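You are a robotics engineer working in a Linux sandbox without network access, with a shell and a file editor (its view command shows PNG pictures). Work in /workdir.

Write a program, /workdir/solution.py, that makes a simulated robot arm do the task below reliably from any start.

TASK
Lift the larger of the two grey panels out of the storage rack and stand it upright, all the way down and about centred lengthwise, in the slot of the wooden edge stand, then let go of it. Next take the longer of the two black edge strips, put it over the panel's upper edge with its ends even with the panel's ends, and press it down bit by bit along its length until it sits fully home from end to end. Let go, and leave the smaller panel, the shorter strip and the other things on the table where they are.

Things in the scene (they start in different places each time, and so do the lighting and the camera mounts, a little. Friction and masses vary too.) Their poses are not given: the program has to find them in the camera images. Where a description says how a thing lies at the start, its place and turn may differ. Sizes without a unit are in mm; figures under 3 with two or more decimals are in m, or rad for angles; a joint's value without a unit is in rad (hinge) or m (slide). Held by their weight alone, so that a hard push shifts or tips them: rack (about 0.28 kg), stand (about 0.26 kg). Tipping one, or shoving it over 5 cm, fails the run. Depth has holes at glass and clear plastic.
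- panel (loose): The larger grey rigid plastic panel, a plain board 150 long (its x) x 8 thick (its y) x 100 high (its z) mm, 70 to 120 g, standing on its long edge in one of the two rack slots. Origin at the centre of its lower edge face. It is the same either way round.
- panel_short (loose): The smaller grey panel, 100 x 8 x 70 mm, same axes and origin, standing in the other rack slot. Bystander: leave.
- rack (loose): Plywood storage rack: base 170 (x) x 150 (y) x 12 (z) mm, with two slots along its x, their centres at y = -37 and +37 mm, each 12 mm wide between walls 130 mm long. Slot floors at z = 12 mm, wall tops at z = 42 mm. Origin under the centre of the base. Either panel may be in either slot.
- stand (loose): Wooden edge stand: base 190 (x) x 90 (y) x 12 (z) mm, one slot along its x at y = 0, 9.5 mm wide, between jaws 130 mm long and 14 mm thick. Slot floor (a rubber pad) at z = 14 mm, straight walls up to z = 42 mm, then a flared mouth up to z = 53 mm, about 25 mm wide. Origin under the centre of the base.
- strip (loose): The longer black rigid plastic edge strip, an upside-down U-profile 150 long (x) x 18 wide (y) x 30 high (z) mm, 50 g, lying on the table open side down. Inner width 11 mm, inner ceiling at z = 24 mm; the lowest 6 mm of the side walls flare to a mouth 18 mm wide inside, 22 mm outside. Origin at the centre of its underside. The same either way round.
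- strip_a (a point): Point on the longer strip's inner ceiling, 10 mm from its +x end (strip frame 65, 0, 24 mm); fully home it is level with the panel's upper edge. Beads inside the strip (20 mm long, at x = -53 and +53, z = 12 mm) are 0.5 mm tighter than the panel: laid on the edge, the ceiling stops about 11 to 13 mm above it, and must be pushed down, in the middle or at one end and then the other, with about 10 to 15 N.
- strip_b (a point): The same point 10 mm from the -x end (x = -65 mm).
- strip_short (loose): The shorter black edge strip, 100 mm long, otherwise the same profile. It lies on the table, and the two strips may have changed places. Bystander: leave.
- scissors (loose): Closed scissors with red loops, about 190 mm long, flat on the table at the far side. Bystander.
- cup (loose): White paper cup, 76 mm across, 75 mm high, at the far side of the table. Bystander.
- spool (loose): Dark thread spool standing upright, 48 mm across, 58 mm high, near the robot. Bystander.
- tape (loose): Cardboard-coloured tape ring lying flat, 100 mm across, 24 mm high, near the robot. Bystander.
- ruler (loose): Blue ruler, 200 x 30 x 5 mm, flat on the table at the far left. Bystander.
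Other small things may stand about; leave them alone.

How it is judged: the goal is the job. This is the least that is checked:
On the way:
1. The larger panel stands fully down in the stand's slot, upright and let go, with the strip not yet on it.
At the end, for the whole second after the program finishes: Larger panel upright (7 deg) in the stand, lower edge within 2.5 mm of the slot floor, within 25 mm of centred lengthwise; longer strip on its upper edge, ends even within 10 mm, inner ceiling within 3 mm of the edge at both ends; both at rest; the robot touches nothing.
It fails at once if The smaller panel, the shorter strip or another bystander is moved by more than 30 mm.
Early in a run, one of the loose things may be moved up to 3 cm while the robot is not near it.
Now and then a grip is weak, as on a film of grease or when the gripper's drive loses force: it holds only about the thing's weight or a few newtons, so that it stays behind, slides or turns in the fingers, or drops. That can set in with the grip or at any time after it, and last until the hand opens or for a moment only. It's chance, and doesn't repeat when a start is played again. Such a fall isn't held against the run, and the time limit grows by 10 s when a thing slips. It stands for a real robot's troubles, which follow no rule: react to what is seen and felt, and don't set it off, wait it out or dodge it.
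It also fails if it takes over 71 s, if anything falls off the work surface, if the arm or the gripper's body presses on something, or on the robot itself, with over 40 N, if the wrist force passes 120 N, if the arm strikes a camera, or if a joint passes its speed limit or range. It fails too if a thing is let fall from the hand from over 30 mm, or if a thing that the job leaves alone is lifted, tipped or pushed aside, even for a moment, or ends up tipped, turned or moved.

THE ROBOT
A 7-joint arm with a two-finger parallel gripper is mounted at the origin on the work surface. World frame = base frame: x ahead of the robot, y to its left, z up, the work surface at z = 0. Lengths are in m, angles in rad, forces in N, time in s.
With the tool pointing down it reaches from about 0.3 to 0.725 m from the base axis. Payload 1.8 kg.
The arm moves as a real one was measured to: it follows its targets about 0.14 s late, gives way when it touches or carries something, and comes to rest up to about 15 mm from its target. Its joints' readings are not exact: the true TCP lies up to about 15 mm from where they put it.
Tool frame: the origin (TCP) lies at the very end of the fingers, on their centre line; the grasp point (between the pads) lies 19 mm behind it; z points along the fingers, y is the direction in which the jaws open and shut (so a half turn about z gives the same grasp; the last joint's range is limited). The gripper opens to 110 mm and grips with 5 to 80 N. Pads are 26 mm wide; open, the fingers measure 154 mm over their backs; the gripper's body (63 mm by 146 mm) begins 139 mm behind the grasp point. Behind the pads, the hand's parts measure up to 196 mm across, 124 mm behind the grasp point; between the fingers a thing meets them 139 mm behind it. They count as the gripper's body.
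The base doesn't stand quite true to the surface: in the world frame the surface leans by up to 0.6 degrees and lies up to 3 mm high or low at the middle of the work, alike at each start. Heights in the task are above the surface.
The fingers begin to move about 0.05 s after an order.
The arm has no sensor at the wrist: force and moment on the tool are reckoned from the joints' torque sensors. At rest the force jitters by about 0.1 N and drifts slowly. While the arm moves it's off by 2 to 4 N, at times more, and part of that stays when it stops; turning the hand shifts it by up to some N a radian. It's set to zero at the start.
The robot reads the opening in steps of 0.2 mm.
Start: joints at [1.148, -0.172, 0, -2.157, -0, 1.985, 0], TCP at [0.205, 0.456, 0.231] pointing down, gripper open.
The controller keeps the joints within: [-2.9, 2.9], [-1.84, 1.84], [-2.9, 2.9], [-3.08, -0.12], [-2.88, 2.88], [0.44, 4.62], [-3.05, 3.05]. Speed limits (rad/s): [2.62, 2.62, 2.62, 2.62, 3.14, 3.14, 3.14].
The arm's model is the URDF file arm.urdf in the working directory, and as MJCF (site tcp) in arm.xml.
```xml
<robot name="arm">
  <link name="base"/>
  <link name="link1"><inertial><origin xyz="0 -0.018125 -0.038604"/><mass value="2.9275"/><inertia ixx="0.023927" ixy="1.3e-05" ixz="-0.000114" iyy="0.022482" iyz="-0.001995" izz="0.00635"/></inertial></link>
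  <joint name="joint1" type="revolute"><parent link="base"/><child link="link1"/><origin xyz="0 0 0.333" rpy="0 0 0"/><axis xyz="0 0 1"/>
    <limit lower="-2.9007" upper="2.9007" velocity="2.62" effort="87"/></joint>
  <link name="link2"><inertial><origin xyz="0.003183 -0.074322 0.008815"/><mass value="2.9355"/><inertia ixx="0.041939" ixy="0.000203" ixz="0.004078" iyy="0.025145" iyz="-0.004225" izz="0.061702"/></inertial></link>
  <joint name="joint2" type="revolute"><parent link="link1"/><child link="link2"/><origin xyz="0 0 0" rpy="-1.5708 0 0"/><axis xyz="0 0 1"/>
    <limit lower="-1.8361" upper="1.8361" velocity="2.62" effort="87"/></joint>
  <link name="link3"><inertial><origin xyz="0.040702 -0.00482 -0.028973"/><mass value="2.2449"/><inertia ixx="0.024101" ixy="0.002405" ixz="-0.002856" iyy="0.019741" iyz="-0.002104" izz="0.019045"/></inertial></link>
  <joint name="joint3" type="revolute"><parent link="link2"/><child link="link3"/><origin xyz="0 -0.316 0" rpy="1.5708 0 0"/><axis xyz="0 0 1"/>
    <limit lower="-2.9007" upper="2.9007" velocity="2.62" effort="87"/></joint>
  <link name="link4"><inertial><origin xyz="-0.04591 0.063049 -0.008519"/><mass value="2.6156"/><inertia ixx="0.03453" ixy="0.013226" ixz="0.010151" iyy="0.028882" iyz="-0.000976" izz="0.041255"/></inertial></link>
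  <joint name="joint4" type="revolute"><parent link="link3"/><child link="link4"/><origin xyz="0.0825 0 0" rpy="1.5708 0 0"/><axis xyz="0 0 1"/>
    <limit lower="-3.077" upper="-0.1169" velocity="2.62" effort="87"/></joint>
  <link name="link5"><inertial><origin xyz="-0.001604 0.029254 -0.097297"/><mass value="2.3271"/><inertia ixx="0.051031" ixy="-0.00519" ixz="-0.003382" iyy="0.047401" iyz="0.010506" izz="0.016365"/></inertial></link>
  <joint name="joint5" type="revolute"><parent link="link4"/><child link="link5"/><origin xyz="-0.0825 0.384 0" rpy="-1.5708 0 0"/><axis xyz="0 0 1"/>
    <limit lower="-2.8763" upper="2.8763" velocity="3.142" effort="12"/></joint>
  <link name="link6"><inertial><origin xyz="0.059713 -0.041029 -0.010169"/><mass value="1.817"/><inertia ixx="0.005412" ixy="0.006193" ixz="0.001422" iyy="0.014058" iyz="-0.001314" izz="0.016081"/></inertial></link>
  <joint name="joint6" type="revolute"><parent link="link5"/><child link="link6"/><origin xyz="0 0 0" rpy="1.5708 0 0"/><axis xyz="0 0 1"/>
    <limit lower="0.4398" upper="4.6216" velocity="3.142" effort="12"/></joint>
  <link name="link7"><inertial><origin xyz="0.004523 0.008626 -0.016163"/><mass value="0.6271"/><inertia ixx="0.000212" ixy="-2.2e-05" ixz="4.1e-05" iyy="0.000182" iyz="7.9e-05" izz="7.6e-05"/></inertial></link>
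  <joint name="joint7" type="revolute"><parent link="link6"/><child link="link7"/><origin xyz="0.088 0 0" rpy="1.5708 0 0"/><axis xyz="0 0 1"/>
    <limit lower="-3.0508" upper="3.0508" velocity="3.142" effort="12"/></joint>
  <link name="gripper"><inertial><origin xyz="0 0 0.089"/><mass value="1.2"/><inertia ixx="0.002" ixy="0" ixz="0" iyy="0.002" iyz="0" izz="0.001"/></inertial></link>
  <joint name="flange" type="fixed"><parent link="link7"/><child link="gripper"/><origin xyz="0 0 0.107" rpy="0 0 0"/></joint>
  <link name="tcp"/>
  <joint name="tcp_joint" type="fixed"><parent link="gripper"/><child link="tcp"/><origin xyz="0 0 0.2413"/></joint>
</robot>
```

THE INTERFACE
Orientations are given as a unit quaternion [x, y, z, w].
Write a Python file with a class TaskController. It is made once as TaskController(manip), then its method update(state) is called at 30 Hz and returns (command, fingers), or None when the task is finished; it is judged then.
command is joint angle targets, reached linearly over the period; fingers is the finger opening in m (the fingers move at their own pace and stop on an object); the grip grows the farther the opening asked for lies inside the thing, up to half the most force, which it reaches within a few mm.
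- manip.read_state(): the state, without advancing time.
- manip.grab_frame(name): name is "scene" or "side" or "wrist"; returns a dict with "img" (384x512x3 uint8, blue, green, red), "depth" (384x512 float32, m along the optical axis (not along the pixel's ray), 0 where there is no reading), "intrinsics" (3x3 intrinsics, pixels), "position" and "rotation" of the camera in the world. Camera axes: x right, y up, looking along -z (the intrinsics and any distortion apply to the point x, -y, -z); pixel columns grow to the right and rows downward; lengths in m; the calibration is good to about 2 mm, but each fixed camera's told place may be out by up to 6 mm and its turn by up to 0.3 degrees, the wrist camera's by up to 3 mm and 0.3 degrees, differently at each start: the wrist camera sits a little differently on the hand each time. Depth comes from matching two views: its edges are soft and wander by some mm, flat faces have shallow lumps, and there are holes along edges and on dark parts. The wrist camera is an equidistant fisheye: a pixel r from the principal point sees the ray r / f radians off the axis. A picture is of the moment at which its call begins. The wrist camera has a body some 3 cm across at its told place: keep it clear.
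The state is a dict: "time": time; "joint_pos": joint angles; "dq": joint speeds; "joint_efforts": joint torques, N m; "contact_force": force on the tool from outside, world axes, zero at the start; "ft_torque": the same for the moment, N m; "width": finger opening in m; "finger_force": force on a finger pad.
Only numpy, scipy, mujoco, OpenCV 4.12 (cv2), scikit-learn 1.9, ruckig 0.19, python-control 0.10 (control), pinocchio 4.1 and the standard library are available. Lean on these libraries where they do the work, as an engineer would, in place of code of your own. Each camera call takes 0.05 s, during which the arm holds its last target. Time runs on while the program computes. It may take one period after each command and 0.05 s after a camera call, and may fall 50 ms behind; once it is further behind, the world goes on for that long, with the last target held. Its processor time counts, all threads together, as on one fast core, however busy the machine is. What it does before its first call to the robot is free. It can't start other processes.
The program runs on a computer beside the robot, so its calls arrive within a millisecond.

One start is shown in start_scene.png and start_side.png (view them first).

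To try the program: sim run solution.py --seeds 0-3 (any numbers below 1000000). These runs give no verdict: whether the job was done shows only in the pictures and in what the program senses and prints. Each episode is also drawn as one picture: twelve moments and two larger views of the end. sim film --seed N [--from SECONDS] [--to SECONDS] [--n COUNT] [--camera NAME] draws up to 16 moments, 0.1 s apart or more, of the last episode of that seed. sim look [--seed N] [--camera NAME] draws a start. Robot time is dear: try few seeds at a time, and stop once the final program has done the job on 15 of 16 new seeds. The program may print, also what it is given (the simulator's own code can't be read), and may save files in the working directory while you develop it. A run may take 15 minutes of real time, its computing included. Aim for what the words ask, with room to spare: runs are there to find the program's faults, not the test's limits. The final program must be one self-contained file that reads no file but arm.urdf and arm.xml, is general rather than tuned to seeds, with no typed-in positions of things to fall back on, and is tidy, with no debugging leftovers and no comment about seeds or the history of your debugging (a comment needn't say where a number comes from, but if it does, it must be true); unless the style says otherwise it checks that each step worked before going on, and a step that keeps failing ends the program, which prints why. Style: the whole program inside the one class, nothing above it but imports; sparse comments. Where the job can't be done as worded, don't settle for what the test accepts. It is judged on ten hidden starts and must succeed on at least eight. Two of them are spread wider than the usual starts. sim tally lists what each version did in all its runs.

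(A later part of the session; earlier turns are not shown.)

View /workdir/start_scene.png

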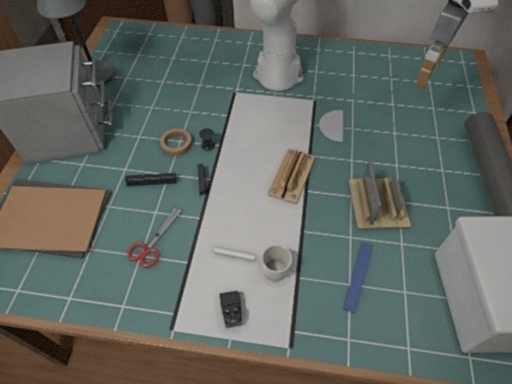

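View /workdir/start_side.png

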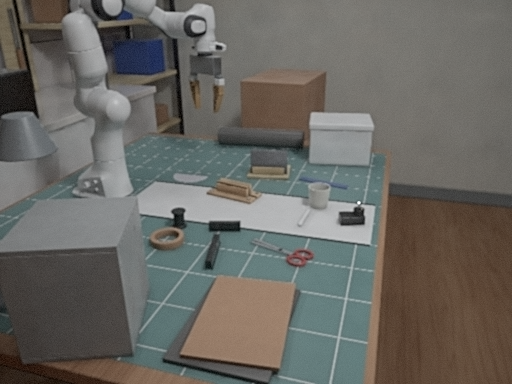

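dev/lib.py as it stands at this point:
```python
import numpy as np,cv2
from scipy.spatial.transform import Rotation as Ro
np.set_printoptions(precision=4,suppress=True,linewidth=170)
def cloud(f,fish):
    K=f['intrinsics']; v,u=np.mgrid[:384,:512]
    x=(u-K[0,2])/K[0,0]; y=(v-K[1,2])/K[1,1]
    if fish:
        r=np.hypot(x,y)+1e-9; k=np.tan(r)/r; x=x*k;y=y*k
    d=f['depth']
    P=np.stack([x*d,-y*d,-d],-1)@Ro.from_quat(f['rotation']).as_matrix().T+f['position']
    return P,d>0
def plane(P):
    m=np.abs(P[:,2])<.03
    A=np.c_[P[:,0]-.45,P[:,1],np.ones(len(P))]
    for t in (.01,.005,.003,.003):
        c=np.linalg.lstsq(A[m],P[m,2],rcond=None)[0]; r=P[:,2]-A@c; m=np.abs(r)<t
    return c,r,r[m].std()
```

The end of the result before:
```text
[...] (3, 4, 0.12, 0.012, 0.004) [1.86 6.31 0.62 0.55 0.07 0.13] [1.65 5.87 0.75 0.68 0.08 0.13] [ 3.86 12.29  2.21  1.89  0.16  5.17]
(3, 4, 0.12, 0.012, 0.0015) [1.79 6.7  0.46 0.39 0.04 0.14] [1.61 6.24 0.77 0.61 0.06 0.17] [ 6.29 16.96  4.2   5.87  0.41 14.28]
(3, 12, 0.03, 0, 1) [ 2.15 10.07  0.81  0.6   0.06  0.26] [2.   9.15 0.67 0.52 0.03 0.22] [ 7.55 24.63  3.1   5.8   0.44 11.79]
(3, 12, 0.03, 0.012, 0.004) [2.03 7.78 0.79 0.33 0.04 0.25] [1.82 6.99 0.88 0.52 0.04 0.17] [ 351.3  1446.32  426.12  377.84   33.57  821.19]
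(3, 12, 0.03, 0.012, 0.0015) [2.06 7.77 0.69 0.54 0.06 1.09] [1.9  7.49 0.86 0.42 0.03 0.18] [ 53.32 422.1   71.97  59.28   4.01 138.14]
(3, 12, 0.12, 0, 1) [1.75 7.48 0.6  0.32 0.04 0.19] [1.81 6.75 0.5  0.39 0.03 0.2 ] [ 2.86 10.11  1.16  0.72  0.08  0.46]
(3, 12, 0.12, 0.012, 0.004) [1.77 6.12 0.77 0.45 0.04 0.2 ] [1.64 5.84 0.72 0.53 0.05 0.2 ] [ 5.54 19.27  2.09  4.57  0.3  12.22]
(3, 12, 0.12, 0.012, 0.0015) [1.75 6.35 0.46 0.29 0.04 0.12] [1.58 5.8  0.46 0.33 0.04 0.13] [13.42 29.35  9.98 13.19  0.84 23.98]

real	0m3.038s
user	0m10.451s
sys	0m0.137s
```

```bash
cd /workdir; cat > dev/v4.py <<'E'
import pickle,sys
from lib import *
import matplotlib; matplotlib.use('Agg'); import matplotlib.pyplot as plt
log,fr=pickle.load(open(sys.argv[1],'rb'))
W=[f for f in fr if f['name']=='wrist']
fig,ax=plt.subplots(4,3,figsize=(21,16))
for a,(f,c,yaw) in zip(ax,[(W[2],(.505,.39),.07),(W[3],(.615,-.14),-.13),(W[4],(.48,-.045),.2)]):
    P,ok=cloud(f,1); P=P[ok]; Q=P[(P[:,0]>.2)&(P[:,0]<.8)&(abs(P[:,1])<.5)]; k,r,sd=plane(Q); Q[:,2]=r
    Q[:,:2]-=c; Q=Q@Ro.from_euler('z',yaw).as_matrix()*1000; Q=Q[(abs(Q[:,0])<110)&(abs(Q[:,1])<60)&(Q[:,2]<125)]
    a[0].scatter(Q[:,0],Q[:,1],c=Q[:,2],s=6,cmap='turbo'); m=abs(Q[:,0])<35; a[1].scatter(Q[m,1],Q[m,2],s=2); m=abs(Q[:,1])<10; a[2].scatter(Q[m,0],Q[m,2],s=2)
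    for x in a: x.set_aspect(1); x.grid()
for f,a in zip((W[1],W[-1]),ax[3]):
    P,ok=cloud(f,1); p,R=f['tcp']; Q=(P[ok]-p)@R*1000; Q=Q[(Q[:,2]<15)&(Q[:,2]>-90)&(abs(Q[:,1])<100)&(abs(Q[:,0])<20)]
    a.scatter(Q[:,1],-Q[:,2],s=2,c=Q[:,0]); a.set_aspect(1); a.grid()
    if f is W[1]:
        for s in(-1,1):
            m=(abs(Q[:,0])<8)&(abs(Q[:,1]-55*s)<6)&(Q[:,2]<-10); print(np.polyfit(Q[m,2],Q[m,1],1),np.median(Q[m,1]),m.sum())
        ax[3,2].scatter(Q[:,0],-Q[:,2],s=1)
plt.tight_layout(); plt.savefig('m.png',dpi=95)
E
python dev/v4.py data/probe*
```

View /workdir/m.png

```text
[ -0.0005 -54.5455] -54.535119672517894 753
[-0.0003 55.2624] 55.25524871064373 1041
```

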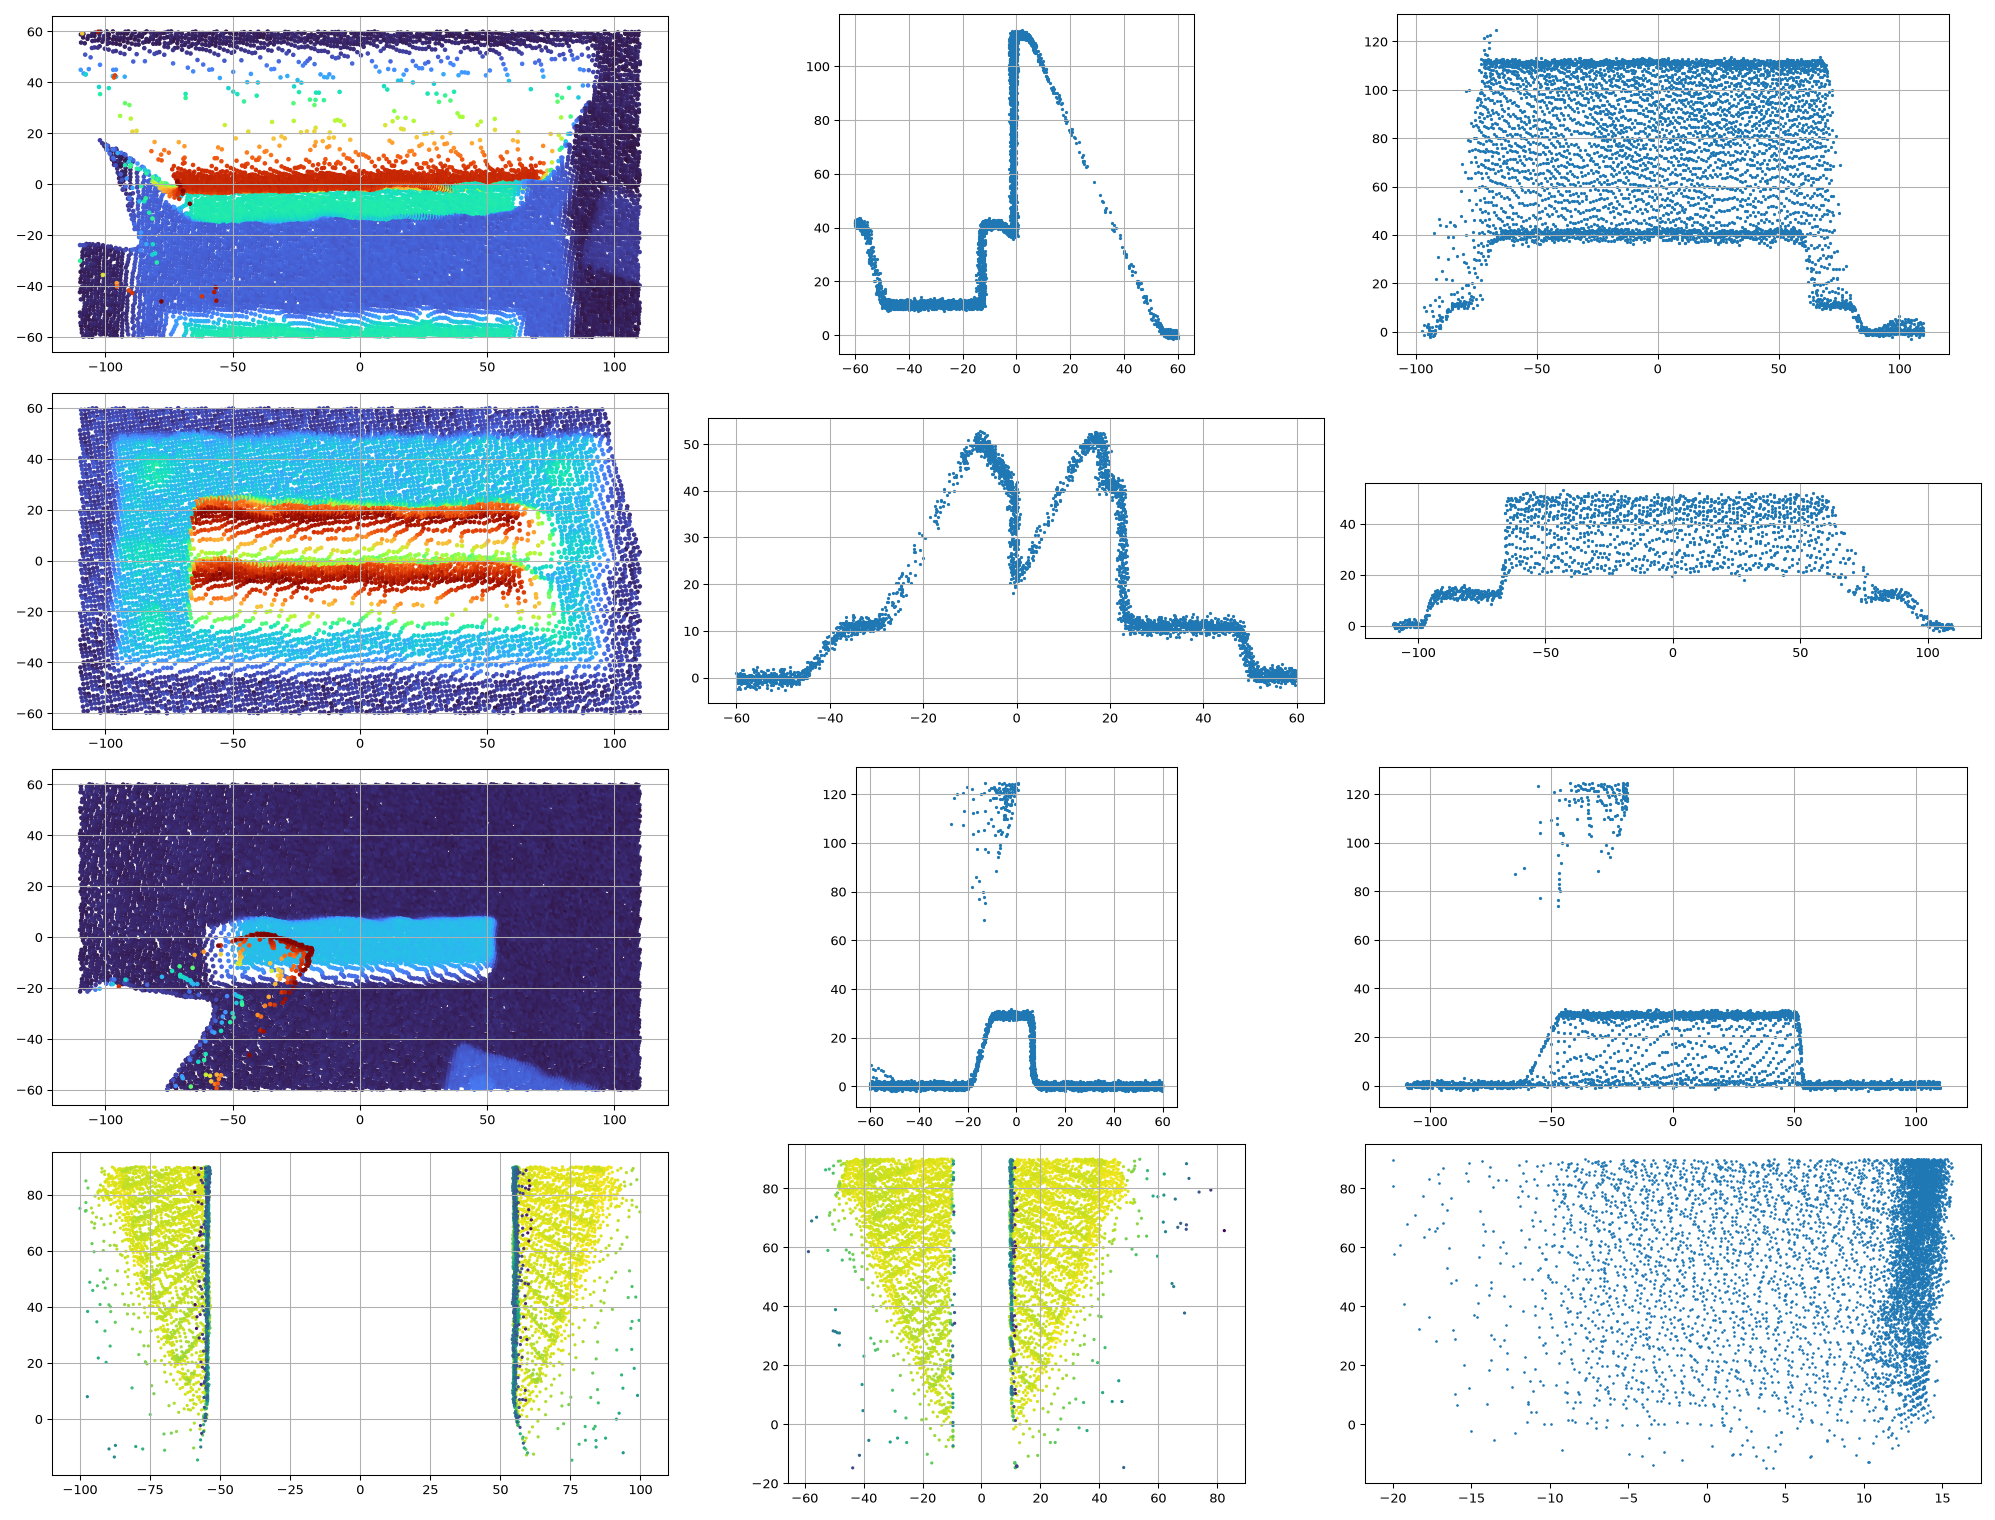

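```bash
cd /workdir; cat > dev/grab.py <<'E'
import pickle,time
class TaskController:
    def __init__(s,m): s.m=m
    def update(s,st):
        f={n:s.m.grab_frame(n) for n in('scene','side','wrist')}; f['st']=st
        pickle.dump(f,open('data/g_%d.pkl'%(time.time()*1000),'wb'))
E
time sim run dev/grab.py --seeds 0-15 | tail -3; ls data
```

```bash
cd /workdir; cat > solution.py <<'E'
from types import SimpleNamespace

import cv2
import mujoco
import numpy as np
from scipy.optimize import least_squares
from scipy.spatial.transform import Rotation


class TaskController:
    """Stands the large panel in the edge stand and presses the long strip onto it.

    The scene camera finds things roughly; the wrist camera then measures them from close by,
    in the frame of the joint readings, so that the readings' errors cancel. Steps are
    generators that yield once per control period. A pose is (x, y, z, yaw, nx, ny), with n
    the surface's normal.
    """

    class Failed(Exception):
        pass

    DT = 1 / 30
    TRIES = 4
    OPEN = 0.11
    LENGTH = 0.150
    PANEL_HEIGHT = 0.100
    SLOT_FLOOR = 0.014
    STRIP_HEIGHT = 0.030
    STRIP_ROOF = 0.006
    PANEL_GRIP = 0.050
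    STRIP_GRIP = 0.020

    # Height patterns in mm: patches (x, y, half length, half width, lowest, highest), mirrored.
    PATTERNS = {
        "rack": [(0, 37, 56, 12, 28, 125), (0, 0, 80, 8, 6, 22), (0, 66, 80, 6, 6, 22),
                 (0, 88, 80, 6, -9, 6), (100, 0, 6, 70, -9, 6)],
        "stand": [(32, 0, 28, 16, 22, 60), (0, 34, 88, 6, 6, 20), (82, 0, 8, 40, 6, 20),
                  (0, 56, 88, 6, -9, 6), (108, 0, 6, 40, -9, 6)],
        "strip": [(0, 0, 44, 6, 19, 37), (60, 0, 12, 6, 19, 37), (0, 24, 72, 6, -9, 11),
                  (92, 0, 6, 10, -9, 14)],
    }

    def __init__(self, manip):
        cv2.setNumThreads(1)
        self.manip = manip
        self.model = mujoco.MjModel.from_xml_path("arm.xml")
        self.data = mujoco.MjData(self.model)
        self.rays = {}
        self.hand_offset = np.zeros(3)
        self.integral = np.zeros(7)
        self.velocity = np.zeros(7)
        self.push = 0.0
        self.opening = self.OPEN
        self.job = self.run()

    def update(self, state):
        self.state = state
        try:
            next(self.job)
        except StopIteration:
            print("done")
            return None
        except self.Failed as reason:
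            print(f"giving up: {reason}")
            return None
        return self.servo(), self.opening

    # ---- kinematics and motion ----

    def fk(self, q):
        self.data.qpos[:] = q
        mujoco.mj_kinematics(self.model, self.data)
        mujoco.mj_comPos(self.model, self.data)
        return self.data.site_xpos[0].copy(), self.data.site_xmat[0].reshape(3, 3).copy()

    def jacobian(self, point):
        jac = np.zeros((6, 7))
        mujoco.mj_jac(self.model, self.data, jac[:3], jac[3:], point, self.model.nbody - 1)
        return jac

    def ik(self, pose, q):
        goal, q = self.axes(pose) * [1, -1, -1], q.copy()
        for _ in range(10):
            p, rot = self.fk(q)
            error = np.r_[pose[:3] - p, Rotation.from_matrix(goal @ rot.T).as_rotvec()]
            if np.abs(error).max() < 1e-5:
                break
            jac = self.jacobian(p)
            jac[:, 2] = 0
            q += jac.T @ np.linalg.solve(jac @ jac.T + 1e-4 * np.eye(6), error)
        low, high = self.model.jnt_range.T
        if np.any(q < low + 0.1) or np.any(q > high - 0.1) or np.abs(error).max() > 0.005:
            raise self.Failed("a pose is out of the arm's reach")
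        return q

    @staticmethod
    def axes(pose):
        z = np.array([pose[4], pose[5], np.sqrt(1 - pose[4] ** 2 - pose[5] ** 2)])
        x = np.array([np.cos(pose[3]), np.sin(pose[3]), 0])
        x = x - z * (x @ z)
        x /= np.linalg.norm(x)
        return np.c_[x, np.cross(z, x), z]

    def shifted(self, pose, x=0.0, y=0.0, z=0.0, yaw=0.0):
        return pose + np.r_[self.axes(pose) @ [x, y, z], yaw, 0, 0]

    def offset_from(self, pose):
        return (self.fk(self.state["joint_pos"])[0] - pose[:3]) @ self.axes(pose)

    def aim(self, pose, feed_forward=True):
        q = self.ik(pose, self.q_ref)
        self.velocity = (q - self.q_ref) / self.DT * feed_forward
        self.pose, self.q_ref = pose, q

    def servo(self):
        """Outer joint loop against the arm's lag and friction, plus the downward push."""
        q, v = self.state["joint_pos"], self.velocity
        error = self.q_ref - v * self.DT - q
        self.integral += 12 * self.DT * np.clip(error, -0.004, 0.004)
        self.integral = np.clip(self.integral, -0.03, 0.03)
        command = (self.q_ref + 0.09 * v + np.clip(2 * error, -0.1, 0.1) + self.integral
                   + 0.11 * (v - self.state["dq"]) + 0.01 * np.tanh(v / 0.02 + error / 0.004))
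        if self.push:
            tip = self.jacobian(self.fk(q)[0])
            flange = self.jacobian(self.data.xpos[-1])
            stiffness = (np.diag([27, 20, 33, 17, 23, 17, 7])
                         + flange.T @ np.diag([330, 330, 330, 4, 4, 4]) @ flange)
            command -= np.linalg.solve(stiffness, tip[2] * self.push)
        self.velocity = np.zeros(7)
        low, high = self.model.jnt_range.T
        return np.clip(command, low + 0.03, high - 0.03)

    def move(self, *poses):
        """Minimum-jerk moves through the poses, each begun shortly before the last one ends."""
        start, steps = self.pose, np.diff([self.pose, *poses], axis=0)
        way, turn = np.linalg.norm(steps[:, :3], axis=1), np.abs(steps[:, 3])
        spans = np.max([way / 0.33, np.sqrt(way / 0.3), turn / 1.1, np.sqrt(turn / 1.5)], axis=0)
        spans = np.maximum(spans, 0.2)
        begins = np.r_[0, np.cumsum(spans[:-1] - 0.35 * np.minimum(spans[:-1], spans[1:]))]
        for t in np.arange(self.DT, begins[-1] + spans[-1] + self.DT, self.DT):
            u = np.clip((t - begins) / spans, 0, 1)
            self.aim(start + (10 * u ** 3 - 15 * u ** 4 + 6 * u ** 5) @ steps)
            yield

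    def settle(self, tolerance=0.001, patience=0.8):
        for _ in range(round(patience / self.DT)):
            yield
            if (np.linalg.norm(self.offset_from(self.pose)) < tolerance
                    and np.abs(self.state["dq"]).max() < 0.05):
                return

    def wait(self, seconds):
        for _ in range(round(seconds / self.DT)):
            yield

    def force_zero(self):
        readings = []
        for _ in range(3):
            yield
            readings.append(self.state["contact_force"][2])
        return np.mean(readings)

    def descend(self, goal, speed, zero, limit=5.0):
        """Move straight to goal; stop and return True on meeting something."""
        start = self.pose
        way = np.linalg.norm(goal[:3] - start[:3]) + 1e-6
        done, rate, felt = 0.0, 0.0, 0
        while done < way:
            rate = min(speed, rate + 0.6 * self.DT, np.sqrt(0.8 * (way - done)) + 0.005)
            done = min(way, done + rate * self.DT)
            self.aim(start + (goal - start) * done / way)
            yield
            felt = felt + 1 if self.state["contact_force"][2] - zero > limit else 0
            if felt >= 2:
                self.rest()
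                return True
        return False

    def rest(self):
        self.aim(self.shifted(self.pose, z=self.offset_from(self.pose)[2]), False)

    def press(self, force, zero, floor):
        """Push down with this force until the hand stops sinking, but not below pose floor."""
        heights, held = [], 0
        for _ in range(round(3 / self.DT)):
            felt = self.state["contact_force"][2] - zero
            self.push = np.clip(self.push + np.clip(7 * (force - felt), -60, 45) * self.DT,
                                0, force + 15)
            self.rest()
            yield
            heights.append(self.offset_from(floor)[2])
            held = held + 1 if felt > 0.85 * force else 0
            if heights[-1] < 0 or (held >= 4 and heights[-4] - heights[-1] < 0.0003):
                break
        height = heights[-1]
        self.log("press", force, felt, self.push, len(heights), height, self.state["contact_force"])
        for self.push in np.linspace(self.push, 0, 5)[1:]:
            yield
        return height

    def fingers(self, opening):
        self.opening = opening
        widths = []
        for _ in range(round(1 / self.DT)):
            yield
            widths.append(self.state["width"])
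            if abs(widths[-1] - opening) < 0.002 or (len(widths) > 5 and np.ptp(widths[-3:]) < 0.0003):
                return

    # ---- perception ----

    def cloud(self, camera):
        frame = self.manip.grab_frame(camera)
        self.frames.append((camera, frame, self.state, self.pose.copy()))
        if camera not in self.rays:
            k = frame["intrinsics"]
            row, col = np.indices(frame["depth"].shape)
            x, y = (col - k[0, 2]) / k[0, 0], (row - k[1, 2]) / k[1, 1]
            angle = np.hypot(x, y) + 1e-9
            scale = np.tan(angle) / angle if camera == "wrist" else 1
            self.rays[camera] = np.dstack([x * scale, -y * scale, -np.ones_like(x)]).astype("f4")
        depth = np.where(frame["depth"] > 0, frame["depth"], np.nan).astype("f4")
        return SimpleNamespace(points=self.rays[camera] * depth[..., None], image=frame["img"],
                               rot=Rotation.from_quat(frame["rotation"]).as_matrix(),
                               eye=np.array(frame["position"]))

    @staticmethod
    def seen_from(view, origin, axes):
        """The view's points and its camera's place in another frame."""
        eye = (view.eye - origin) @ axes
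        points = view.points.reshape(-1, 3) @ (view.rot.T @ axes).astype("f4") + eye.astype("f4")
        return points.reshape(view.points.shape), eye

    def wrist_view(self):
        self.state = self.manip.read_state()
        tcp, rot = self.fk(self.state["joint_pos"])
        view = self.cloud("wrist")
        view.eye = view.eye - rot @ self.hand_offset
        view.in_hand, view.eye_in_hand = self.seen_from(view, tcp, rot * [1, -1, -1])
        x, y, z = np.moveaxis(view.in_hand, -1, 0)
        hand = (z > 0.1) | ((z > -0.004) & (np.abs(x) < 0.018) & (np.abs(y) < 0.11)
                            & (np.abs(y) > self.state["width"] / 2 - 0.002))
        view.free = cv2.dilate(hand.astype("u1"), np.ones((9, 9), "u1")) == 0
        return view

    def calibrate_hand(self):
        """Measure the wrist camera's mounting error on the open fingers' faces."""
        x, y, z = self.wrist_view().in_hand.reshape(-1, 3).T
        half, along = self.state["width"] / 2, (z > 0.01) & (z < 0.07)
        inner = [y[along & (np.abs(x) < 0.007) & (np.abs(y - side * half) < 0.007)] for side in (-1, 1)]
        if min(map(len, inner)) > 50:
            self.hand_offset[1] = -np.mean([np.median(face) for face in inner])
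        self.log("hand", self.hand_offset)

    def on_surface(self, view, pose):
        """The pose dropped onto the work surface as this view sees it."""
        points = view.points[::4, ::4].reshape(-1, 3) @ view.rot.T + view.eye - [*pose[:2], 0]
        points = points[(np.hypot(points[:, 0], points[:, 1]) < 0.35) & (np.abs(points[:, 2]) < 0.03)]
        if len(points) < 300:
            raise self.Failed("the work surface is not in view")
        design, z = np.c_[points[:, :2], np.ones(len(points))], points[:, 2]
        miss = z - np.median(z)
        for band in (0.007, 0.005, 0.003, 0.0025):
            near = np.abs(miss) < band
            plane = np.linalg.lstsq(design[near], z[near], rcond=None)[0]
            miss = z - design @ plane
        return np.r_[pose[:2], plane[2], pose[3], -plane[:2]]

    def match(self, points, name, radius, yaws, cell=0.004):
        """Best fits (score, x, y, yaw) of a height pattern among the points, best first."""
        size = 2 * round(radius / cell) + 1
        points = points[np.abs(points[:, :2]).max(axis=1) < radius]
        col, row = np.round(points[:, :2].T / cell).astype(int) + size // 2
        patches = {(sx * x, sy * y, *rest) for x, y, *rest in self.PATTERNS[name]
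                   for sx in (-1, 1) for sy in (-1, 1)}
        counts = {}
        for low, high in {patch[4:] for patch in patches} | {(-9, 125)}:
            inside = (points[:, 2] > low / 1000) & (points[:, 2] < high / 1000)
            counts[low, high] = np.bincount((row * size + col)[inside], minlength=size * size
                                            ).reshape(size, size).astype("f4")
        found = []
        for yaw in yaws:
            warp = cv2.getRotationMatrix2D((size // 2, size // 2), np.degrees(yaw), 1)
            turned = {band: cv2.warpAffine(grid, warp, (size, size)) for band, grid in counts.items()}
            score = np.ones((size, size), "f4")
            for *box, low, high in patches:
                x, y, half_x, half_y = (int(value / 1000 / cell) for value in box)
                agree, seen = (cv2.blur(turned[band], (2 * half_x + 1, 2 * half_y + 1))
                               for band in ((low, high), (-9, 125)))
                score *= np.roll(0.05 + 0.95 * (agree + 0.02) / (seen + 0.06), (-y, -x), (0, 1))
            _, best, _, where = cv2.minMaxLoc(score)
            x, y = (cv2.invertAffineTransform(warp) @ [*where, 1] - size // 2) * cell
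            found.append((best ** (1 / len(patches)), x, y, yaw))
        return sorted(found, reverse=True)

    def survey(self, *names):
        """Rough poses from the scene camera, searched over the arm's reach."""
        view = self.cloud("scene")
        middle = self.on_surface(view, np.array([0.5, 0, 0, 0, 0, 0]))
        points = self.seen_from(view, middle[:3], self.axes(middle))[0].reshape(-1, 3)
        self.tall = points[points[:, 2] > 0.15] + middle[:3]
        reach = np.hypot(*(points[:, :2] + middle[:2]).T)
        points = points[(reach > 0.18) & (reach < 0.87)]
        poses = []
        for name in names:
            _, x, y, yaw = self.match(points, name, 0.62, np.radians(np.arange(-90, 90, 6)))[0]
            self.log(name, _, x + .5, y, yaw)
            poses.append(self.facing(self.shifted(middle, x, y, yaw=yaw)) if _ > 0.5 else None)
        return poses

    def facing(self, pose):
        """Of the two equal grasps, the one that spares the wrist and keeps its camera clear."""
        def cost(option):
            camera = self.shifted(option, x=0.085, z=0.23)[:3]
            gap = np.linalg.norm(self.tall - camera, axis=1).min(initial=1)
            return abs(option[3] - 0.5 * bearing) + 100 * max(0, 0.06 - gap)

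        bearing = np.arctan2(pose[1], pose[0])
        options = [self.shifted(pose, yaw=turn) for turn in (-np.pi, 0, np.pi)]
        return min((option for option in options if abs(option[3] - bearing) < 2.6), key=cost)

    @staticmethod
    def fit_bar(points, eye):
        """Middle, direction, slope and size of a long narrow top face."""
        keep = points[:, 2] > np.percentile(points[:, 2], 30)
        for _ in range(5):
            centre = points[keep, :2].mean(axis=0)
            along = np.linalg.eigh(np.cov(points[keep, :2].T))[1][:, 1]
            along *= np.sign(along[0])
            u = (points[:, :2] - centre) @ along
            line = np.polyfit(u[keep], points[keep, 2], 1)
            above = points[:, 2] - np.polyval(line, u)
            keep = above > -0.002
        # Pixels blurred by the edges are put back on the face, along their rays.
        face, above = points[above > -0.009], above[above > -0.009]
        face = eye + (face - eye) * (1 + above / (eye[2] - face[:, 2]))[:, None]
        u, v = ((face[:, :2] - centre) @ np.c_[along, [-along[1], along[0]]]).T
        skew, side = np.polyfit(u, v, 1)
        back, front = np.percentile(u, [0.5, 99.5])
        mid = (back + front) / 2
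        x, y = centre + along * mid + np.array([-along[1], along[0]]) * (side + skew * mid)
        return SimpleNamespace(x=x, y=y, top=np.polyval(line, mid), slope=line[0],
                               yaw=np.arctan2(along[1], along[0]) + skew, length=front - back + 0.002,
                               width=np.ptp(np.percentile(v - skew * u, [3, 97])))

    def find_bar(self, view, near, low, high, radius=0.17):
        """The 150 mm long top face between these heights that lies closest to near."""
        ground = self.on_surface(view, near)
        points, eye = self.seen_from(view, ground[:3], self.axes(ground))
        inside = (view.free & (points[..., 2] > low) & (points[..., 2] < high)
                  & (np.hypot(points[..., 0], points[..., 1]) < radius))
        whole = cv2.morphologyEx(inside.astype("u1"), cv2.MORPH_CLOSE, np.ones((5, 5), "u1"))
        count, labels, stats, _ = cv2.connectedComponentsWithStats(whole)
        bars = [self.fit_bar(points[inside & (labels == i)].astype(float), eye)
                for i in range(1, count) if stats[i, cv2.CC_STAT_AREA] > 250]
        for bar in bars: self.log("  bar", bar)
        bars = [bar for bar in bars if 0.120 < bar.length < 0.165 and bar.width < 0.036]
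        if not bars:
            return None
        bar = min(bars, key=lambda bar: np.hypot(bar.x, bar.y))
        bar.pose = self.shifted(ground, bar.x, bar.y, bar.top, bar.yaw)
        return bar

    def find_stand(self, view, near):
        """The pose of the stand's underside, from the outline of its base."""
        ground = self.on_surface(view, near)
        points, eye = self.seen_from(view, ground[:3], self.axes(ground))
        hidden = cv2.dilate((points[..., 2] > 0.06).astype("u1"), np.ones((9, 9), "u1")) > 0
        points = points[view.free & ~hidden]
        score, *start = self.match(points[::3], "stand", 0.18, np.radians(np.arange(-24, 25, 4)))[0]
        if score < 0.5:
            return None
        rim = points[np.abs(points[:, 2] - 0.006) < 0.002].astype(float)
        rim = (eye + (rim - eye) * ((0.012 - eye[2]) / (rim[:, 2] - eye[2]))[:, None])[:, :2]

        def outside(fit, rim):
            c, s = np.cos(fit[2]), np.sin(fit[2])
            return (np.abs((rim - fit[:2]) @ [[c, -s], [s, c]]) - [0.095, 0.045]).max(axis=1)

        rim = rim[np.abs(outside(np.array(start), rim)) < 0.012]
        if len(rim) < 100:
            return None
        fit = least_squares(outside, start, args=(rim,), loss="cauchy", f_scale=0.0015).x
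        self.log("  stand", score, start, fit, len(rim), np.median(np.abs(outside(fit, rim))), np.median(outside(fit, rim)))
        return self.shifted(ground, fit[0], fit[1], yaw=fit[2])

    def find_held(self, view):
        """Where the held thing's top face has its middle, relative to the fingertips."""
        x, y, z = np.moveaxis(view.in_hand, -1, 0)
        ahead = (x > 0.02) & (x < 0.13) & (np.abs(y) < 0.013) & (z > -0.02) & (z < 0.09)
        if ahead.sum() < 150 or self.state["width"] < 0.004:
            return None
        bar = self.fit_bar(view.in_hand[ahead].astype(float), view.eye_in_hand)
        back = self.LENGTH / 2 - bar.length / 2
        bar.x, bar.top = bar.x - back, bar.top - back * bar.slope
        self.log("  held", bar, self.state["width"], self.state["finger_force"])
        return bar

    # ---- steps ----

    def inspect(self, near, low, high):
        """Bring the wrist camera over a panel or strip and measure it."""
        self.opening = self.OPEN
        ground = self.shifted(near, z=-near[2])
        for _ in range(self.TRIES):
            yield from self.settle(0.003)
            bar = self.find_bar(self.wrist_view(), near, low, high)
            if bar is None:
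                return None
            x, y, _ = self.offset_from(bar.pose)
            if abs(x + 0.04) < 0.03 and abs(y) < 0.022 and abs(bar.pose[3] - self.pose[3]) < 0.2:
                return bar
            near = bar.pose
            yield from self.move(self.shifted(near, x=-0.04, z=self.offset_from(near)[2]))
        return None

    def travel(self, goal):
        """Go to a pose, keeping the fingers above everything on the way."""
        height = max(0.16, goal[2])
        poses = [np.r_[pose[:2], height, pose[3:]] for pose in (self.pose, goal)]
        way = [poses[0]] if self.pose[2] < height - 0.02 else []
        way += [poses[1], goal] if goal[2] < height - 0.005 else [goal]
        yield from self.move(*way)

    def pick(self, bar, depth, thickness):
        """Grip a thing in its middle and raise it a little; True if it came along firmly."""
        grasp = self.shifted(bar.pose, z=-depth)
        self.opening = thickness + 0.024
        yield from self.move(self.shifted(bar.pose, z=0.012))
        yield from self.settle(0.002)
        zero = yield from self.force_zero()
        if not (yield from self.descend(grasp, 0.12, zero, limit=7)):
            yield from self.settle()
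            yield from self.fingers(0)
            self.log("grip", self.state["width"], self.state["finger_force"])
            if abs(self.state["width"] - thickness) < 0.005:
                yield from self.move(self.shifted(grasp, z=0.018))
                held = self.find_held(self.wrist_view())
                if (held and abs(held.top - depth) < 0.005 and abs(held.slope) < 0.07
                        and self.state["finger_force"] > 15):
                    return True
                yield from self.descend(grasp, 0.06, zero)
        yield from self.let_go(bar.pose)
        return False

    def let_go(self, top):
        yield from self.fingers(self.state["width"] + 0.024)
        rise = 0.045 - self.offset_from(top)[2]
        yield from self.move(self.shifted(self.pose, z=0.7 * rise), self.shifted(self.pose, x=-0.04, z=rise))

    def insert_panel(self, stand):
        """Carry the held panel over the slot and lower it in; returns the stand's pose."""
        carry = 0.095 + self.PANEL_HEIGHT - self.PANEL_GRIP
        yield from self.move(np.r_[self.pose[:2], stand[2] + carry, self.pose[3:]],
                             self.shifted(stand, z=carry))
        for _ in range(self.TRIES):
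            yield from self.settle(0.004)
            view = self.wrist_view()
            held, seen = self.find_held(view), self.find_stand(view, stand)
            if held is None:
                return stand
            if seen is None:
                raise self.Failed("the stand is not where the scene camera saw it")
            stand = seen
            if np.linalg.norm(self.offset_from(stand)[:2]) < 0.02 and abs(stand[3] - self.pose[3]) < 0.15:
                break
            yield from self.move(self.shifted(stand, z=carry))
        seated = self.shifted(stand, x=-held.x, z=self.SLOT_FLOOR + self.PANEL_HEIGHT - held.top)
        yield from self.move(self.shifted(seated, z=0.048 + self.LENGTH / 2 * abs(held.slope)))
        yield from self.settle(0.0015)
        zero = yield from self.force_zero()
        yield from self.descend(self.shifted(seated, z=0.003), 0.06, zero)
        yield from self.press(8, zero, self.shifted(seated, z=-0.006))
        self.log("inserted", self.offset_from(seated))
        yield from self.let_go(self.shifted(seated, z=held.top))
        return stand

    def stand_panel(self, rack, stand):
        near = rack
        yield from self.travel(self.shifted(rack, x=-0.07, z=0.19))
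        for attempt in range(self.TRIES + 1):
            panel = yield from self.inspect(near, 0.095, 0.16)
            if panel is None:
                raise self.Failed("the large panel is not standing anywhere")
            x, y, z = (panel.pose[:3] - stand[:3]) @ self.axes(stand)
            self.log("panel", x, y, z)
            if (abs(x) < 0.012 and abs(y) < 0.009 and abs(panel.slope) < 0.02
                    and abs(panel.top - self.SLOT_FLOOR - self.PANEL_HEIGHT) < 0.003):
                return panel
            near = panel.pose
            if attempt < self.TRIES and (yield from self.pick(panel, self.PANEL_GRIP, 0.008)):
                near = stand = yield from self.insert_panel(stand)
        raise self.Failed("the panel could not be stood in the slot")

    def lay_strip(self, panel):
        carry = self.shifted(panel.pose, z=0.030)
        yield from self.move(np.r_[self.pose[:2], carry[2], self.pose[3:]], carry)
        yield from self.settle(0.004)
        held = self.find_held(self.wrist_view())
        home = self.shifted(panel.pose, x=-held.x, z=self.STRIP_ROOF - held.top)
        yield from self.move(self.shifted(home, z=0.030 + self.LENGTH / 2 * abs(held.slope)))
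        yield from self.settle()
        zero = yield from self.force_zero()
        yield from self.descend(self.shifted(home, z=0.010), 0.04, zero, limit=4)
        yield from self.press(6, zero, self.shifted(home, z=0.006))
        self.log("laid", self.offset_from(home))
        yield from self.let_go(self.shifted(home, z=held.top + 0.006))

    def press_strip(self, strip):
        self.opening = 0
        for x in (-0.052, 0, 0.052):
            spot = self.shifted(strip.pose, x=x, z=x * strip.slope)
            over = self.shifted(spot, z=0.008)
            yield from self.move(over)
            yield from self.settle(0.0015)
            zero = yield from self.force_zero()
            yield from self.descend(self.shifted(spot, z=-0.02), 0.04, zero, limit=3.5)
            yield from self.press(20, zero, self.shifted(spot, z=-0.025))
            yield from self.move(over)
        yield from self.move(self.shifted(strip.pose, x=-0.04, z=0.04))

    def run(self):
        self.q_ref = np.array(self.state["joint_pos"])
        tcp, rot = self.fk(self.q_ref)
        self.pose = np.r_[tcp, np.arctan2(rot[1, 0], rot[0, 0]), 0, 0]
        self.calibrate_hand()
        rack, stand, strip = self.survey("rack", "stand", "strip")
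        panel = yield from self.stand_panel(rack, stand)
        yield from self.travel(self.shifted(strip, x=-0.04, z=0.10))
        strip = yield from self.inspect(strip, 0.018, 0.04)
        yield from self.pick(strip, self.STRIP_GRIP, 0.018)
        yield from self.lay_strip(panel)
        strip = yield from self.inspect(panel.pose, 0.108, 0.16)
        self.log("laid", (strip.pose[:3] - panel.pose[:3]) @ self.axes(panel.pose))
        yield from self.press_strip(strip)
        strip = yield from self.inspect(panel.pose, 0.108, 0.16)
        self.log("end", (strip.pose[:3] - panel.pose[:3]) @ self.axes(panel.pose))
E
cat > dev/mk.py <<'E'
# builds dev/dbg.py: solution.py plus recording
src=open('solution.py').read()
src+='''

import pickle,time
_Base=TaskController
class TaskController(_Base):
    def __init__(s,m):
        s.frames=[]; s.rec=[]; s.lines=[]; super().__init__(m)
    def log(s,*a):
        def f(x):
            if isinstance(x,SimpleNamespace): return ' '.join('%s=%.1f'%(k,v*1000) for k,v in vars(x).items() if k!='pose')
            if isinstance(x,str) or x is None: return str(x)
            return np.array2string(np.array(x,float),precision=4,suppress_small=True)
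        s.lines.append('%.2f '%s.state['time']+' '.join(map(f,a)))
    def update(s,st):
        try: r=super().update(st)
        except Exception:
            import traceback; s.lines.append(traceback.format_exc()); r=None
        if r is None:
            name='data/r_%d'%(time.time()*10%1e6); print(name); open(name+'.txt','w').write('\\n'.join(s.lines)+'\\n'); pickle.dump((s.rec,s.frames),open(name+'.pkl','wb'))
        else: s.rec.append((st,r,s.pose.copy(),s.q_ref.copy(),s.push))
        return r
'''
open('dev/dbg.py','w').write(src)
E
python dev/mk.py
cat > dev/coarse.py <<'E'
import sys,glob,pickle,time; sys.path.insert(0,'dev')
from lib import *
from dbg import TaskController as T
class M:
    def grab_frame(s,n): return s.f[n]
    def read_state(s): return s.f['st']
I=[]
for fn in sorted(glob.glob('data/g_*')):
    m=M(); m.f=pickle.load(open(fn,'rb')); c=T(m); c.state=m.f['st']; c.pose=np.zeros(6); c.calibrate_hand(); t=time.time()
    ps=c.survey('rack','stand','strip'); print('%.2f'%(time.time()-t),' | '.join(l[5:] for l in c.lines))
    f=m.f['scene']; im=f['img'].copy(); R=Ro.from_quat(f['rotation']).as_matrix();K=f['intrinsics']
    for p in ps:
        if p is None: continue
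        e=[(c.shifted(p,x=s*.075,z=.03)[:3]-f['position'])@R*[1,-1,-1] for s in(-1,1)]; e=[tuple(int(v) for v in (K@x/x[2])[:2]) for x in e]; cv2.arrowedLine(im,*e,(0,0,255),1)
    I.append(im[60:330,40:490])
cv2.imwrite('m.png',np.vstack([np.hstack(I[i:i+4]) for i in range(0,16,4)]))
E
python dev/coarse.py
```

View /workdir/m.png

```text
seed 15: ran (1.45 s)
  peaks (forces smoothed over 0.04 s; joint_speed as a share of its limit): {'wrist_N': 0.04, 'joint_speed': 0.0}
16 run
g_1799222623664.pkl
g_1799222623673.pkl
g_1799222623675.pkl
g_1799222624445.pkl
g_1799222626993.pkl
g_1799222627898.pkl
g_1799222627934.pkl
g_1799222629774.pkl
g_1799222631966.pkl
g_1799222632547.pkl
g_1799222632851.pkl
g_1799222634459.pkl
g_1799222637040.pkl
g_1799222637184.pkl
g_1799222637928.pkl
g_1799222639449.pkl
probe_22206.pkl

real	0m20.200s
user	0m0.031s
sys	0m0.000s
```

```text
0.43 hand [0.     0.0003 0.    ] | rack 0.9056 0.4 0.36 0. | stand 0.9271 0.584 -0.0048 -0.1047 | strip 0.929 0.5229 -0.4243 1.0472
0.42 hand [ 0.     -0.0017  0.    ] | rack 0.8834 0.5754 0.2437 0.4189 | stand 0.8986 0.5094 -0.1288 -0.2094 | strip 0.8777 0.4627 -0.3033 -1.0472
0.41 hand [0.     0.0008 0.    ] | rack 0.9309 0.5668 0.361 -0.3142 | stand 0.9221 0.4951 0.0152 0.3142 | strip 0.9555 0.5433 -0.2866 0.8378
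0.41 hand [0.     0.0011 0.    ] | rack 0.9215 0.605 0.3331 0.2094 | stand 0.9177 0.495 -0.0287 0.1047 | strip 0.9307 0.4672 -0.2741 -0.1047
0.45 hand [0.     0.0004 0.    ] | rack 0.8884 0.488 0.348 0. | stand 0.9298 0.6039 -0.1597 -0.1047 | strip 0.8863 0.5067 -0.3584 -1.3614
0.49 hand [0.     0.0012 0.    ] | rack 0.9287 0.559 0.3262 -0.5236 | stand 0.9189 0.5839 -0.0716 0.1047 | strip 0.9476 0.524 -0.3629 0.2094
0.52 hand [0.     0.0011 0.    ] | rack 0.9199 0.5832 0.3913 -0.2094 | stand 0.927 0.5409 0.1129 -0.3142 | strip 0.9206 0.4755 -0.2124 -0.4189
0.43 hand [ 0.     -0.0003  0.    ] | rack 0.9351 0.5375 0.2416 -0.4189 | stand 0.9074 0.5122 -0.0865 0.4189 | strip 0.9383 0.5332 -0.278 0.1047
0.42 hand [ 0.     -0.0007  0.    ] | rack 0.9116 0.5 0.38 0. | stand 0.9283 0.4758 -0.0562 -0.2094 | strip 0.9368 0.5803 -0.2031 0.5236
0.39 hand [0.     0.0015 0.    ] | rack 0.8861 0.5257 0.3076 -0.6283 | stand 0.9111 0.5031 -0.068 0.1047 | strip 0.9588 0.532 -0.216 0.
0.41 hand [ 0.     -0.0016  0.    ] | rack 0.9131 0.3789 0.281 0.2094 | stand 0.9179 0.4907 0.1207 0.2094 | strip 0.9154 0.4903 -0.3479 0.733
0.44 hand [0.     0.0013 0.    ] | rack 0.9301 0.348 0.368 0. | stand 0.9268 0.4956 0.0036 0.1047 | strip 0.9346 0.4991 -0.2521 0.8378
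0.43 hand [0.     0.0001 0.    ] | rack 0.8696 0.4135 0.4345 0.3142 | stand 0.9117 0.524 0.048 0. | strip 0.9407 0.5841 -0.1457 -1.3614
0.41 hand [0.     0.0019 0.    ] | rack 0.9035 0.46 0.248 0. | stand 0.9199 0.5592 0.0397 -0.3142 | strip 0.9176 0.478 -0.392 1.3614
0.44 hand [0.     0.0008 0.    ] | rack 0.8807 0.4456 0.2174 0.2094 | stand 0.9301 0.5829 -0.053 -0.1047 | strip 0.9547 0.4433 -0.3256 0.733
0.40 hand [ 0.     -0.0024  0.    ] | rack 0.8666 0.4321 0.3257 0.5236 | stand 0.9207 0.5525 0.0789 -0.1047 | strip 0.9074 0.5008 -0.3398 -0.733
```

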